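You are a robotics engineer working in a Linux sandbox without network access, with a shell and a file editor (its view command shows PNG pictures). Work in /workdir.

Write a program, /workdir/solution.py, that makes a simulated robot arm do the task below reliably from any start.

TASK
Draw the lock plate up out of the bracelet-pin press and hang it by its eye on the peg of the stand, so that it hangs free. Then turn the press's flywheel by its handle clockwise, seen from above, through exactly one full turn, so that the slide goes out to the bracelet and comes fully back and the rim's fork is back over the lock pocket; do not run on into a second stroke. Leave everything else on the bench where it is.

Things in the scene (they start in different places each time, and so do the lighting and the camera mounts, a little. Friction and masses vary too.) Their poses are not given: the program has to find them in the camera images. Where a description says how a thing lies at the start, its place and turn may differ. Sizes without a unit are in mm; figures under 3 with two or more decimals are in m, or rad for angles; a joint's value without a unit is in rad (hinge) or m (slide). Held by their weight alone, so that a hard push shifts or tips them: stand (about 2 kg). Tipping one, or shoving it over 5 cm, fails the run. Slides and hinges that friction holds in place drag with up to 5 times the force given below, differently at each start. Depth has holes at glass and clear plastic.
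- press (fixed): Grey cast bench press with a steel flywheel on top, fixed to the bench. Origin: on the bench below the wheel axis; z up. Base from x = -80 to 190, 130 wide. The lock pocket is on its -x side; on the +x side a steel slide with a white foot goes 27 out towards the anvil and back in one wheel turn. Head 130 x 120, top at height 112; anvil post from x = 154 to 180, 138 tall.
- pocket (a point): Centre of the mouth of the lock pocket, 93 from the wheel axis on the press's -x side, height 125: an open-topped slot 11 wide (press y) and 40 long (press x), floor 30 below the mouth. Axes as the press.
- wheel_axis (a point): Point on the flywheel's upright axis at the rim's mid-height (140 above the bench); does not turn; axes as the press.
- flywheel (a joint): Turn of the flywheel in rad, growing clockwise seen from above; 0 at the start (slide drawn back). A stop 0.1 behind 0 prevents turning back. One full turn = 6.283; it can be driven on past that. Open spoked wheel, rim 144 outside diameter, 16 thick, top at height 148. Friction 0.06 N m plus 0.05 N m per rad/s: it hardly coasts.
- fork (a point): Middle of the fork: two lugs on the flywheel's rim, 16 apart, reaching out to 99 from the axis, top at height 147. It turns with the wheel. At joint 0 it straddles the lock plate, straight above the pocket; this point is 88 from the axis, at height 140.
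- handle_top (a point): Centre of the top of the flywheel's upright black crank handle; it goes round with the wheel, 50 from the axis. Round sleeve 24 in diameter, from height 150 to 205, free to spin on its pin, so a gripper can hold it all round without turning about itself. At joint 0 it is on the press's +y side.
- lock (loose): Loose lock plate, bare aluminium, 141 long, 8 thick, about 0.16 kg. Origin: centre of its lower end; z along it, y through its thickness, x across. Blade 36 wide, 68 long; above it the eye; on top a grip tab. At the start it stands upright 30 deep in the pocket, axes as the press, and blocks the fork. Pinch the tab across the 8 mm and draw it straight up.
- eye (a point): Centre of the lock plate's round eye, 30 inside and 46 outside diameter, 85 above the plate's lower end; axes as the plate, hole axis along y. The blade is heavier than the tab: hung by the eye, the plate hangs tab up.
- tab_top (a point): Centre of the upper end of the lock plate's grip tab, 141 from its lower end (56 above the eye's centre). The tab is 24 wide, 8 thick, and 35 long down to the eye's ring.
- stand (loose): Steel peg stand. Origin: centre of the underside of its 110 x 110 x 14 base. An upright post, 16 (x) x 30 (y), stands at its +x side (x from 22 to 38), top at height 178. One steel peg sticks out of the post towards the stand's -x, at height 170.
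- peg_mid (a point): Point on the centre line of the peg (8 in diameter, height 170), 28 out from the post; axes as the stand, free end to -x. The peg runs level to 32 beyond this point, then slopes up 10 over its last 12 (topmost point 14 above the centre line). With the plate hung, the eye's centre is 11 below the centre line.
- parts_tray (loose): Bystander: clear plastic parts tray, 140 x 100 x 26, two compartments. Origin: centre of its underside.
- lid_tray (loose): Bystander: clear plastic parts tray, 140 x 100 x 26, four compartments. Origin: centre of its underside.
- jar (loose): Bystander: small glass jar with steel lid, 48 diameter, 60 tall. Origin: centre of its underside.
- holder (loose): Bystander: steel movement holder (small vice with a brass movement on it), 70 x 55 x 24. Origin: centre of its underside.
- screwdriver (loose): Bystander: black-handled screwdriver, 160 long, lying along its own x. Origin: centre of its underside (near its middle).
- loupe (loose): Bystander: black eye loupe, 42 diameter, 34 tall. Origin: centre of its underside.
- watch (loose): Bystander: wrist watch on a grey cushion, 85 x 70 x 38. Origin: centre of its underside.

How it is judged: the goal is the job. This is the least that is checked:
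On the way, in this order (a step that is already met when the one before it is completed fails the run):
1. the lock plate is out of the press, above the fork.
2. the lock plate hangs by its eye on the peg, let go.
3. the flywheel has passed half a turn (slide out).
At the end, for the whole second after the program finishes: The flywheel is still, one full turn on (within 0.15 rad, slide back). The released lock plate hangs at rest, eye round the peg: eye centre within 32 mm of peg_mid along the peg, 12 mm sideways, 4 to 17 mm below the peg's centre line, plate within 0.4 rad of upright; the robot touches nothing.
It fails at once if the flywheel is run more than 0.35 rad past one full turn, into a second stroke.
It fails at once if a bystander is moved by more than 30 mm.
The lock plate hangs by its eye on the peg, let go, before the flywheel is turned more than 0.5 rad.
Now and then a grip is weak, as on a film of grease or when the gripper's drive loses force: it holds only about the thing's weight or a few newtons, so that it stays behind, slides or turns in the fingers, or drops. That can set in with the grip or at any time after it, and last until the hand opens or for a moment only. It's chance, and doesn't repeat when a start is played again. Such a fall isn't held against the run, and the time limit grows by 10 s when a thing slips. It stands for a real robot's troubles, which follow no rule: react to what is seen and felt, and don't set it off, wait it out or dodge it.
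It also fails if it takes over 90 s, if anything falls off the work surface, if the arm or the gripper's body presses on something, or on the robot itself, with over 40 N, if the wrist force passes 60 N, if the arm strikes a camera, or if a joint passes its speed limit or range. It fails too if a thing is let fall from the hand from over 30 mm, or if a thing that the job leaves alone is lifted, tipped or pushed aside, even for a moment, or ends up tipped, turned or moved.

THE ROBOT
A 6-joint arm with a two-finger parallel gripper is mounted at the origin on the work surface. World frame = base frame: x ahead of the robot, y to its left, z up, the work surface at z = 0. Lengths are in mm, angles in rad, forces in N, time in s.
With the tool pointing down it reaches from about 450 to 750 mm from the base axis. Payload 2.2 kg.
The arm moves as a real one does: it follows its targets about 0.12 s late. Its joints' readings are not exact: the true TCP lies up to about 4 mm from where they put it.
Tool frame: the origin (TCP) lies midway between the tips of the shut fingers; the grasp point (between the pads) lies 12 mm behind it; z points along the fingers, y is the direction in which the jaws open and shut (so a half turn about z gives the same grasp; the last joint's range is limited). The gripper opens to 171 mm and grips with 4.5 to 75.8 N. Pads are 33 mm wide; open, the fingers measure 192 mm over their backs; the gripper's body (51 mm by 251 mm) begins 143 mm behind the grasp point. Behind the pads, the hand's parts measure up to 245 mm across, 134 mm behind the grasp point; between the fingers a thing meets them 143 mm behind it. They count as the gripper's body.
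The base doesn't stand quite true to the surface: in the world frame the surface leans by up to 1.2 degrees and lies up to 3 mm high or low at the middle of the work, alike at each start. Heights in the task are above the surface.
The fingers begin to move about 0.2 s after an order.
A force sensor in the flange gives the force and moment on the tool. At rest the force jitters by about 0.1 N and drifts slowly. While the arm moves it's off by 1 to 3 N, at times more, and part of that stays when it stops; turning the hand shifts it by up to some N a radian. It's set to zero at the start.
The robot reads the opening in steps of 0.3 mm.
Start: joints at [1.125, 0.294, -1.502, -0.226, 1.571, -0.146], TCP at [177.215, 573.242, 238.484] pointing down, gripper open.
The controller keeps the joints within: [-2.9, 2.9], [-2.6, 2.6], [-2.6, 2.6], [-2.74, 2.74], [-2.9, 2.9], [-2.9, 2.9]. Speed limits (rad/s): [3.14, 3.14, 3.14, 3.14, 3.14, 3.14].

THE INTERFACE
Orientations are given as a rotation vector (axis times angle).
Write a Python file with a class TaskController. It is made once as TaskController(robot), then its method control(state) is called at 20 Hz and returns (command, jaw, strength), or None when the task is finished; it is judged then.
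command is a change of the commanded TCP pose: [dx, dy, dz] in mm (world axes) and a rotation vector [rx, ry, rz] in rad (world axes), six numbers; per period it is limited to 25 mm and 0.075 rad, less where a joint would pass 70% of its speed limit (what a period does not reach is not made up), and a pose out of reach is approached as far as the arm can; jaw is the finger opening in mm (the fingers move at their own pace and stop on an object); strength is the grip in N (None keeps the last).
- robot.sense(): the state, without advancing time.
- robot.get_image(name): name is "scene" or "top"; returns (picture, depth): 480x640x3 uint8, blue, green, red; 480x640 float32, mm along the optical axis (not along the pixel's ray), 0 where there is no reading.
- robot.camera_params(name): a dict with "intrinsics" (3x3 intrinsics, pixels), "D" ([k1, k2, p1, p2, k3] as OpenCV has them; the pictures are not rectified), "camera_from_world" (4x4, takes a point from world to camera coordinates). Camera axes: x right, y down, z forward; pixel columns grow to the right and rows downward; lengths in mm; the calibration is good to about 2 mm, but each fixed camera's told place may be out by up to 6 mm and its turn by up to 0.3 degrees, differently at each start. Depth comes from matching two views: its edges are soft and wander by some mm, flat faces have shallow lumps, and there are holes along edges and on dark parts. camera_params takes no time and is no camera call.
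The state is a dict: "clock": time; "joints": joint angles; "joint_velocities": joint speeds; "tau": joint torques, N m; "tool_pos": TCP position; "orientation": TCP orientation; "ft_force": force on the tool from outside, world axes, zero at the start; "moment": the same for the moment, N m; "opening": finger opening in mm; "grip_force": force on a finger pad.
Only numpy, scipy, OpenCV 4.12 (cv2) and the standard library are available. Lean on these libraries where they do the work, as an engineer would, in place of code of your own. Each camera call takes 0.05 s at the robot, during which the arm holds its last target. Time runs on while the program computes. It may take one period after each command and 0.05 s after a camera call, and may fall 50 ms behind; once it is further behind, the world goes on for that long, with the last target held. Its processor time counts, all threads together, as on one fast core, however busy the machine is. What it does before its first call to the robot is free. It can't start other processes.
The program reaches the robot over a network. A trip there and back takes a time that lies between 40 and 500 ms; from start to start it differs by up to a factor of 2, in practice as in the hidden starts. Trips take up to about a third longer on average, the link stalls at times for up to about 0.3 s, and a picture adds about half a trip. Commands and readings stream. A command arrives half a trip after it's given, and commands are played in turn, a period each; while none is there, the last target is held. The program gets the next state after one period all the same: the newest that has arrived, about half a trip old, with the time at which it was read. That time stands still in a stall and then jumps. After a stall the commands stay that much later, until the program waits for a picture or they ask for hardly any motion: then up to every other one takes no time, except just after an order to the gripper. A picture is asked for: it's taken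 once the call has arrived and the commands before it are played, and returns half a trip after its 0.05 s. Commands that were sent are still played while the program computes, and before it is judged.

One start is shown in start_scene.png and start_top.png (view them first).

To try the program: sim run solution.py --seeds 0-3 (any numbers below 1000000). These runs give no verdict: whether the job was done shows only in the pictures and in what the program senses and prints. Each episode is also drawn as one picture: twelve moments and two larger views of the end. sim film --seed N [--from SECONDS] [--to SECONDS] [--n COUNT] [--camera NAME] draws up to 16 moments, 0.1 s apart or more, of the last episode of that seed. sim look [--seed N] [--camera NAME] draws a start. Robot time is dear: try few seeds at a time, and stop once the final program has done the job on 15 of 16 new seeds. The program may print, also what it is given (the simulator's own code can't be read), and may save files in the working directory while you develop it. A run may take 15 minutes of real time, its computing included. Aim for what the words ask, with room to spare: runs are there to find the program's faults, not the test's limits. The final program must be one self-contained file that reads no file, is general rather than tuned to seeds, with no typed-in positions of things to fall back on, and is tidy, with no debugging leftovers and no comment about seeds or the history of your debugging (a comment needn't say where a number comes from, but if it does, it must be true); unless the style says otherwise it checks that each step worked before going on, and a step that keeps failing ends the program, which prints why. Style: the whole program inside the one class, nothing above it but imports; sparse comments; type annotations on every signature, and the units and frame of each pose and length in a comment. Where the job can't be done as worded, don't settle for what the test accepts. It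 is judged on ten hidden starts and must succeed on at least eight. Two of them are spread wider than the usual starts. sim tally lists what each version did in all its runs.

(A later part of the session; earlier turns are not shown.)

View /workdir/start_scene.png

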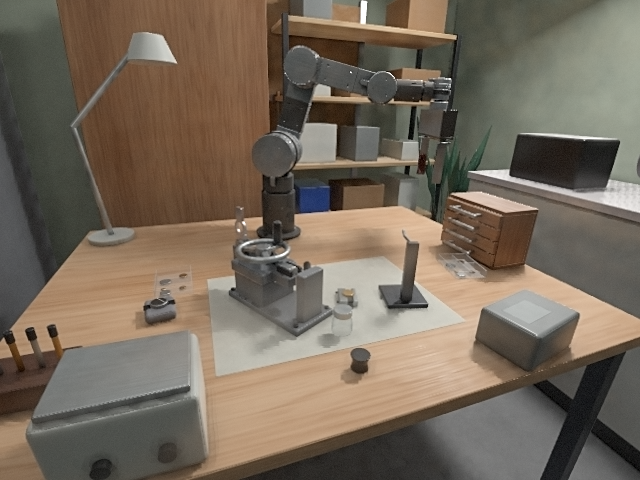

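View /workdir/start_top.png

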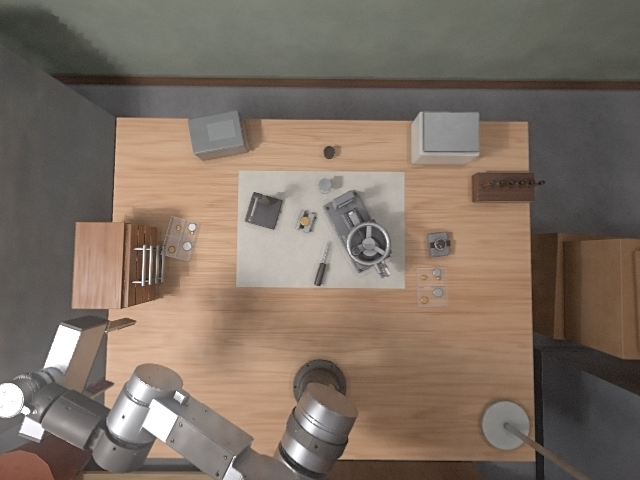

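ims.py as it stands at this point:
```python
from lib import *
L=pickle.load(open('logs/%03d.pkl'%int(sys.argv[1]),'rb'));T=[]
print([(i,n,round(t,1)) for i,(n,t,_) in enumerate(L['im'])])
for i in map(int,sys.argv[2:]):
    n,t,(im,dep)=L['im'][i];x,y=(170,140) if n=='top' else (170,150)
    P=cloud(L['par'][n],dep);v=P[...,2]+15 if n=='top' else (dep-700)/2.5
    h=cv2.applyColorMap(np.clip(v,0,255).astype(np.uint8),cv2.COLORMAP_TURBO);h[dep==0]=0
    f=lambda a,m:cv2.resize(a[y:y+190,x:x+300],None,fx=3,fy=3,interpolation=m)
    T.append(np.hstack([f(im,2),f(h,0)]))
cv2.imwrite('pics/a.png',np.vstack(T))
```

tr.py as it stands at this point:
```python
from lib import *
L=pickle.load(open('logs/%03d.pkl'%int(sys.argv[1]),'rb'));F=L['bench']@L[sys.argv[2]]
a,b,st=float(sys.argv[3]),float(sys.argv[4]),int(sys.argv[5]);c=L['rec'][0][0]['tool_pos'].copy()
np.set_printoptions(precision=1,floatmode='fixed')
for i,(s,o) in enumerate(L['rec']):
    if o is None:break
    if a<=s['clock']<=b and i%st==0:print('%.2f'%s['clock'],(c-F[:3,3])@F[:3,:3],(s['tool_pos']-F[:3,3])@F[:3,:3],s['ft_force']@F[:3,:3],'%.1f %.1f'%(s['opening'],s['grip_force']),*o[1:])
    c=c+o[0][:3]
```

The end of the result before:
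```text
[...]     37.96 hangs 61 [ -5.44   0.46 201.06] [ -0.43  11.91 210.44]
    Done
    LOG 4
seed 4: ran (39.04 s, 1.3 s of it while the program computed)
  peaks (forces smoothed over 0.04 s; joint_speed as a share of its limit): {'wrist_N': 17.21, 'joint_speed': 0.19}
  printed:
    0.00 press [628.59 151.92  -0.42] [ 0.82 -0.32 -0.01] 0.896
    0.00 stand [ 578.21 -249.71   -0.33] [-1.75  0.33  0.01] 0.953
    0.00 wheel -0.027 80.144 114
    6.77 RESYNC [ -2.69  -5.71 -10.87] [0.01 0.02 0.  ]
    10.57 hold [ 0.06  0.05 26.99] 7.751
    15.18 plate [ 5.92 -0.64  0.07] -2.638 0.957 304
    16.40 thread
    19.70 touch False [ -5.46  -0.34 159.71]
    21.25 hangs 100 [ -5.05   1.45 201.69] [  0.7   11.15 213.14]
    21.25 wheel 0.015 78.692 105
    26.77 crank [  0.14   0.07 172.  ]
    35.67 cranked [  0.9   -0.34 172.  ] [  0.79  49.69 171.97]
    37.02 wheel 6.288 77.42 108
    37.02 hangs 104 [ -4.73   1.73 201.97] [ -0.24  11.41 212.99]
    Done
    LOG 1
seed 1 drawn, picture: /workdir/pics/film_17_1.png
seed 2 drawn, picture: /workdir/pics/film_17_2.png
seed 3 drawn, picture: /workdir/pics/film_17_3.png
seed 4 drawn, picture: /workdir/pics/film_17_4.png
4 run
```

```bash
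cd /workdir; python3 ims.py 2 6 8 12; python3 tr.py 2 press 0 4 3; python3 tr.py 2 press 9.3 13 3; python3 tr.py 2 stand 17 21.5 3; python3 tr.py 2 press 27 38 6
```

View /workdir/pics/a.png

```text
[(0, 'top', 0.1), (1, 'top', 0.3), (2, 'top', 0.5), (3, 'scene', 0.7), (4, 'scene', 0.8), (5, 'scene', 1.0), (6, 'scene', 16.1), (7, 'scene', 16.3), (8, 'scene', 22.1), (9, 'scene', 22.2), (10, 'scene', 39.4), (11, 'scene', 39.6), (12, 'scene', 39.8)]
0.00 [ 64.0 773.7 221.1] [ 64.0 773.7 221.1] [0.0 0.0 0.0] 171.5 0.0 171.0 20.0
2.30 [ 64.0 773.7 221.1] [ 64.0 773.7 221.1] [0.4 0.2 0.1] 171.5 0.0 171.0 20.0
2.46 [ 64.0 773.7 221.1] [ 64.0 773.8 221.1] [-0.0  0.3  0.2] 171.2 0.0 171.0 20.0
2.61 [ 64.0 773.7 221.4] [ 64.0 773.8 221.1] [0.2 0.5 0.1] 170.9 0.0 50.0 20.0
2.77 [ 64.0 773.7 232.9] [ 64.0 773.7 221.1] [-0.0  0.3  0.0] 170.9 0.0 50.0 20.0
2.91 [ 64.0 773.7 260.5] [ 65.0 774.7 229.5] [-0.4 -0.2 -2.1] 167.5 0.0 50.0 20.0
3.07 [ 64.0 773.7 284.3] [ 66.7 776.4 256.2] [-0.8  0.3 -1.2] 149.0 0.0 50.0 20.0
3.22 [ 64.0 773.7 290.0] [ 68.0 777.5 285.1] [0.8 0.2 0.4] 130.1 0.0 50.0 20.0
3.37 [ 65.8 771.5 289.9] [ 68.5 777.9 298.3] [-0.2  0.5  0.8] 110.9 0.0 50.0 20.0
3.51 [ 77.9 755.2 289.7] [ 68.3 776.4 297.8] [-0.6  1.2 -0.9] 93.0 0.0 50.0 20.0
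3.67 [104.9 713.6 289.1] [ 76.7 766.6 299.7] [-1.8  2.7 -0.5] 72.8 0.0 50.0 20.0
3.81 [137.3 650.2 288.2] [ 97.2 737.0 299.4] [-1.3  1.9 -0.1] 54.9 0.0 50.0 20.0
3.96 [162.6 578.8 287.2] [128.8 681.8 298.7] [-1.5  2.2 -2.8] 50.2 0.0 50.0 20.0
9.37 [-97.7  -4.8 196.2] [-93.2   0.5 206.5] [-4.6  1.0 -0.1] 49.9 0.0 50.0 20.0
9.52 [-97.7  -4.8 196.2] [-93.0  -0.1 207.0] [-4.6  1.3 -0.2] 49.9 0.0 0.0 6.0
9.67 [-97.7  -4.8 196.2] [-92.9  -0.1 207.1] [-4.3  1.2 -0.2] 49.9 0.0 0.0 6.0
9.82 [-97.7  -4.8 196.2] [-92.9  -0.2 207.1] [-4.5  1.2  0.3] 46.5 0.0 0.0 6.0
9.96 [-97.7  -4.8 196.2] [-93.0  -0.1 207.0] [-4.8  1.1  0.3] 30.0 0.0 0.0 6.0
10.11 [-97.7  -4.8 196.2] [-93.0  -0.1 207.0] [-5.0  1.2  0.6] 11.1 0.0 0.0 6.0
10.27 [-97.7  -4.9 196.2] [-93.0  -0.2 207.0] [-4.1 -0.4 -1.3] 8.4 5.9 0.0 6.0
10.42 [-97.7  -4.9 196.2] [-93.0  -0.1 207.0] [-4.0 -0.1 -1.2] 8.4 5.9 0.0 11.5
10.57 [-97.7  -5.0 196.2] [-93.2  -0.3 207.1] [-4.0 -1.8 -2.9] 8.4 16.8 0.0 28.0
10.72 [-97.9  -5.2 196.2] [-93.4  -0.7 207.3] [-4.2 -3.6 -3.0] 8.1 33.2 0.0 44.5
10.86 [-98.0  -5.5 196.2] [-93.5  -1.0 207.5] [-3.8 -4.4 -2.7] 8.1 44.1 0.0 50.0
11.02 [-98.1  -5.7 196.2] [-93.6  -1.1 207.6] [-3.6 -4.6 -2.5] 8.1 49.5 0.0 50.0
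11.17 [-98.2  -5.9 196.2] [-93.7  -1.2 207.6] [-3.2 -4.7 -2.5] 7.8 49.5 0.0 50.0
11.32 [-98.2  -5.9 203.0] [-93.7  -1.3 207.6] [-3.2 -4.2 -2.4] 7.8 49.5 0.0 50.0
11.47 [-98.2  -5.9 213.3] [-94.5  -1.0 209.8] [-3.9 -5.8 -4.9] 8.1 49.5 0.0 50.0
11.61 [-98.2  -5.9 223.5] [-94.2  -1.3 219.2] [-5.2 -3.0 -3.3] 7.8 49.5 0.0 50.0
11.77 [-98.2  -5.9 233.7] [-93.9  -1.1 230.3] [-4.4 -3.0 -2.9] 7.8 49.5 0.0 50.0
11.92 [-98.2  -5.9 243.9] [-93.0   0.1 240.0] [-4.0  0.9 -3.0] 7.8 49.7 0.0 50.0
12.06 [-98.2  -5.9 254.2] [-93.0   0.1 249.5] [-4.1  1.3 -2.2] 7.8 49.7 0.0 50.0
12.21 [-98.2  -5.9 264.4] [-93.2  -0.6 260.4] [-4.3  1.4 -1.8] 7.8 49.7 0.0 50.0
12.37 [-98.2  -5.9 271.2] [-93.4  -0.8 271.3] [-4.9  1.0 -2.8] 7.8 49.7 0.0 50.0
12.51 [-102.7   -5.9  271.2] [-93.3  -1.5 280.6] [-4.8  1.6 -0.3] 7.8 49.7 0.0 50.0
12.67 [-121.8   -5.9  271.2] [-95.5  -1.0 281.8] [-3.0  1.2 -1.9] 7.8 49.7 0.0 50.0
12.79 [-143.8   -5.9  271.2] [-106.3   -1.1  281.8] [-3.7  0.8 -1.8] 7.8 49.7 0.0 50.0
12.96 [-152.9   -5.9  271.2] [-130.8   -1.2  282.5] [-4.0  1.4 -1.1] 7.8 49.7 0.0 50.0
17.10 [-66.8  -5.1 190.1] [-65.9   1.5 199.9] [ 0.5  1.8 -1.7] 7.8 49.7 0.0 50.0
17.24 [-65.6  -5.1 190.0] [-64.8   1.6 201.7] [ 0.7  1.8 -2.3] 7.8 49.7 0.0 50.0
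17.40 [-61.8  -5.1 189.7] [-64.7   1.6 201.8] [ 0.3  1.3 -2.1] 7.8 49.7 0.0 50.0
17.52 [-58.1  -5.1 189.5] [-62.4   2.1 202.0] [ 0.9  1.5 -1.6] 7.8 49.7 0.0 50.0
17.70 [-54.4  -5.1 189.2] [-58.4   1.6 200.4] [ 0.9  2.0 -2.3] 7.8 49.7 0.0 50.0
17.85 [-50.7  -5.1 188.9] [-55.0   1.6 200.2] [ 1.1  1.8 -1.3] 7.8 49.7 0.0 50.0
18.01 [-47.0  -5.1 188.6] [-51.1   1.5 199.8] [ 0.3  1.6 -1.8] 7.8 49.7 0.0 50.0
18.16 [-43.3  -5.1 188.3] [-47.4   1.4 199.5] [ 0.6  1.1 -1.5] 7.8 49.7 0.0 50.0
18.31 [-39.6  -5.1 187.9] [-43.7   1.5 199.2] [ 0.8  1.2 -1.8] 7.8 49.7 0.0 50.0
18.45 [-32.4  -5.1 186.3] [-40.2   1.5 198.9] [-0.2  1.6 -1.5] 7.8 49.7 0.0 50.0
18.61 [-25.2  -5.1 184.7] [-34.5   1.6 198.1] [ 0.5  2.0 -1.5] 7.8 49.7 0.0 50.0
18.75 [-18.0  -5.1 183.1] [-27.9   1.4 196.0] [ 0.6  1.2 -1.1] 7.8 49.7 0.0 50.0
18.91 [-10.8  -5.1 181.5] [-20.3   1.4 194.4] [ 0.9  0.9 -1.8] 7.8 49.7 0.0 50.0
19.05 [ -4.8  -5.1 180.1] [-13.5   1.4 193.0] [ 0.5  1.7 -2.1] 7.8 49.7 0.0 50.0
19.20 [ -4.8  -5.1 180.1] [ -6.3   1.4 191.4] [ 0.7  1.3 -1.4] 7.8 49.7 0.0 50.0
19.36 [ -4.8  -5.1 180.1] [ -3.6   1.2 190.2] [ 0.9  1.6 -2.3] 7.8 49.7 0.0 50.0
19.51 [ -4.8  -5.1 179.1] [ -3.4   1.2 190.5] [ 1.0  1.2 -1.7] 7.8 49.7 0.0 50.0
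19.66 [ -4.8  -5.1 177.7] [ -3.4   1.3 190.6] [ 0.4  1.0 -1.4] 7.8 49.7 0.0 50.0
19.81 [ -4.8  -5.1 176.2] [ -2.7   1.5 190.6] [ 0.9  0.7 -1.3] 7.8 49.7 0.0 50.0
19.96 [ -4.8  -5.1 174.8] [ -3.2   1.4 188.2] [ 0.6  1.6 -1.4] 7.8 49.7 0.0 50.0
20.11 [ -4.8  -5.1 173.3] [ -3.2   1.3 186.5] [ 0.8  1.6 -1.7] 7.8 49.7 0.0 50.0
20.25 [ -4.8  -5.1 171.8] [ -2.8   1.3 185.5] [0.5 0.9 0.6] 7.8 49.7 0.0 50.0
20.40 [ -4.8  -5.1 174.7] [ -1.9   1.2 185.3] [-0.9  0.1  5.5] 7.8 49.7 40 50.0
20.56 [ -4.8  -5.1 174.7] [ -1.7   1.2 185.3] [1.2 0.3 5.3] 7.8 49.7 40 50.0
20.70 [ -4.8  -5.1 174.7] [ -2.5   0.9 185.3] [2.0 0.6 3.9] 7.8 49.7 40 50.0
20.85 [ -4.8  -5.1 174.7] [ -4.4   1.5 183.8] [ 0.6  1.3 -0.5] 18.5 0.0 40 50.0
21.01 [ -4.8  -5.1 174.7] [ -4.0   1.6 184.6] [0.8 1.6 0.0] 37.1 0.0 40 50.0
21.15 [ -4.8  -5.1 180.1] [ -3.7   1.6 185.1] [ 1.0  1.3 -0.1] 39.8 0.0 40 50.0
21.29 [ -4.8  -5.1 202.7] [ -3.7   1.5 185.8] [ 1.4  1.8 -0.3] 40.1 0.0 40 50.0
21.46 [ -4.8  -5.1 230.2] [ -4.7   1.2 198.6] [ 0.3  1.7 -1.0] 40.1 0.0 40 50.0
27.22 [ -3.4  45.2 161.2] [ -1.6  46.9 172.2] [ -4.7 -11.2  -7.9] 26.3 6.1 0.0 6.0
27.53 [ -3.4  45.2 161.2] [ -1.6  46.9 172.2] [ -4.7 -10.7  -8.0] 26.6 6.1 0.0 6.0
27.82 [ -5.3  43.1 161.2] [ -1.6  46.9 172.2] [ -4.8 -10.9  -7.6] 26.6 6.1 0.0 6.0
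28.12 [ -6.9  41.2 161.2] [ -2.8  45.3 172.2] [-3.2 -8.4 -6.2] 23.3 14.6 0.0 27.25
28.43 [ -7.3  40.5 161.2] [ -2.7  45.1 172.2] [-4.4 -2.6 -2.1] 22.9 40.0 0.0 40.0
28.73 [ -6.3  40.7 161.2] [ -2.7  45.1 172.2] [-5.1 -1.1 -0.9] 22.9 40.0 0.0 40.0
29.03 [ -3.5  40.2 161.2] [ -2.0  45.1 172.2] [-5.9 -0.1  1.4] 22.9 40.0 0.0 40.0
29.32 [  6.4  38.3 161.2] [  2.4  44.8 172.1] [-7.8  0.3  2.9] 22.9 40.0 0.0 40.0
29.62 [ 17.2  33.5 161.2] [ 13.5  42.1 172.1] [-7.4  0.4  4.1] 22.9 39.9 0.0 40.0
29.93 [ 26.6  26.4 161.2] [ 24.0  36.9 172.1] [-7.9  0.9  5.7] 22.9 39.9 0.0 40.0
30.23 [ 34.1  17.2 161.2] [ 33.4  29.0 172.1] [-8.0  1.9  6.1] 22.9 39.9 0.0 40.0
30.53 [ 39.3   6.4 161.2] [ 40.5  19.2 172.1] [-9.9  1.2  6.3] 22.9 39.9 0.0 40.0
30.82 [ 41.9  -5.3 161.2] [ 44.9   8.4 172.2] [-10.7   1.9   8.1] 22.9 39.9 0.0 40.0
31.13 [ 41.6 -17.2 161.2] [ 46.8  -3.8 172.2] [-12.2   3.7  10.2] 22.9 39.9 0.0 40.0
31.43 [ 38.5 -28.8 161.2] [ 45.8 -15.4 172.2] [-14.4   5.8  14.2] 22.9 39.9 0.0 40.0
31.73 [ 32.7 -39.3 161.2] [ 42.0 -26.7 172.2] [-17.2   9.8  17.8] 22.9 39.8 0.0 40.0
32.02 [ 24.6 -48.1 161.2] [ 36.4 -35.8 172.2] [-17.3  14.1  20.2] 22.9 39.8 0.0 40.0
32.33 [ 14.6 -54.7 161.2] [ 29.5 -43.1 172.2] [-17.3  19.6  23.9] 22.9 39.7 0.0 40.0
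32.62 [  3.5 -58.7 161.2] [ 21.1 -48.7 172.3] [-9.0 14.2 17.7] 22.9 39.8 0.0 40.0
32.93 [ -8.2 -59.7 161.2] [  9.9 -53.0 172.4] [-2.9  5.0  9.2] 22.9 39.9 0.0 40.0
33.23 [-19.8 -57.9 161.2] [ -2.9 -54.6 172.5] [-1.7 -1.1  4.8] 22.9 39.9 0.0 40.0
33.52 [-31.0 -53.6 161.2] [-16.1 -52.9 172.5] [-3.0 -1.5  5.0] 22.9 39.9 0.0 40.0
33.83 [-40.9 -46.8 161.2] [-28.3 -47.9 172.5] [-3.0 -1.8  4.7] 22.9 39.9 0.0 40.0
34.13 [-48.9 -37.8 161.2] [-38.0 -40.5 172.5] [-4.0 -1.9  4.8] 22.9 39.9 0.0 40.0
34.42 [-54.5 -27.2 161.2] [-45.5 -31.4 172.5] [-4.2 -1.9  4.1] 22.9 39.9 0.0 40.0
34.73 [-57.5 -15.6 161.2] [-50.8 -20.2 172.5] [-3.8 -1.5  4.5] 22.9 39.9 0.0 40.0
35.03 [-57.6  -3.6 161.2] [-53.1  -8.4 172.4] [-4.2 -1.9  4.7] 22.9 39.9 0.0 40.0
35.33 [-54.8   8.0 161.2] [-52.6   3.6 172.4] [-4.2 -2.0  4.8] 22.9 39.9 0.0 40.0
35.63 [-49.4  18.6 161.2] [-49.3  15.1 172.3] [-4.1 -2.5  4.9] 22.9 39.9 0.0 40.0
35.92 [-41.6  27.6 161.2] [-43.5  25.1 172.3] [-5.1 -1.4  6.1] 22.9 39.9 0.0 40.0
36.23 [-31.8  34.4 161.2] [-35.3  33.9 172.2] [-3.0 -5.1  1.9] 22.9 40.0 0.0 40.0
36.53 [-20.7  38.9 161.2] [-25.7  40.0 172.2] [-3.7 -6.0  2.6] 22.9 40.0 0.0 40.0
36.83 [-10.7  40.4 161.2] [-15.0  43.8 172.1] [-6.8 -3.3  5.6] 22.9 39.9 0.0 40.0
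37.12 [ -8.1  40.4 161.2] [ -6.1  45.1 172.1] [-6.5 -1.3  7.8] 22.9 39.9 0.0 40.0
37.42 [ -8.1  40.4 161.2] [ -4.4  45.1 172.1] [-6.2 -1.0  8.0] 22.9 39.9 0.0 40.0
37.73 [ -8.1  40.4 161.2] [ -4.4  45.1 172.1] [-6.5 -1.0  7.9] 22.9 39.9 50 40.0
```

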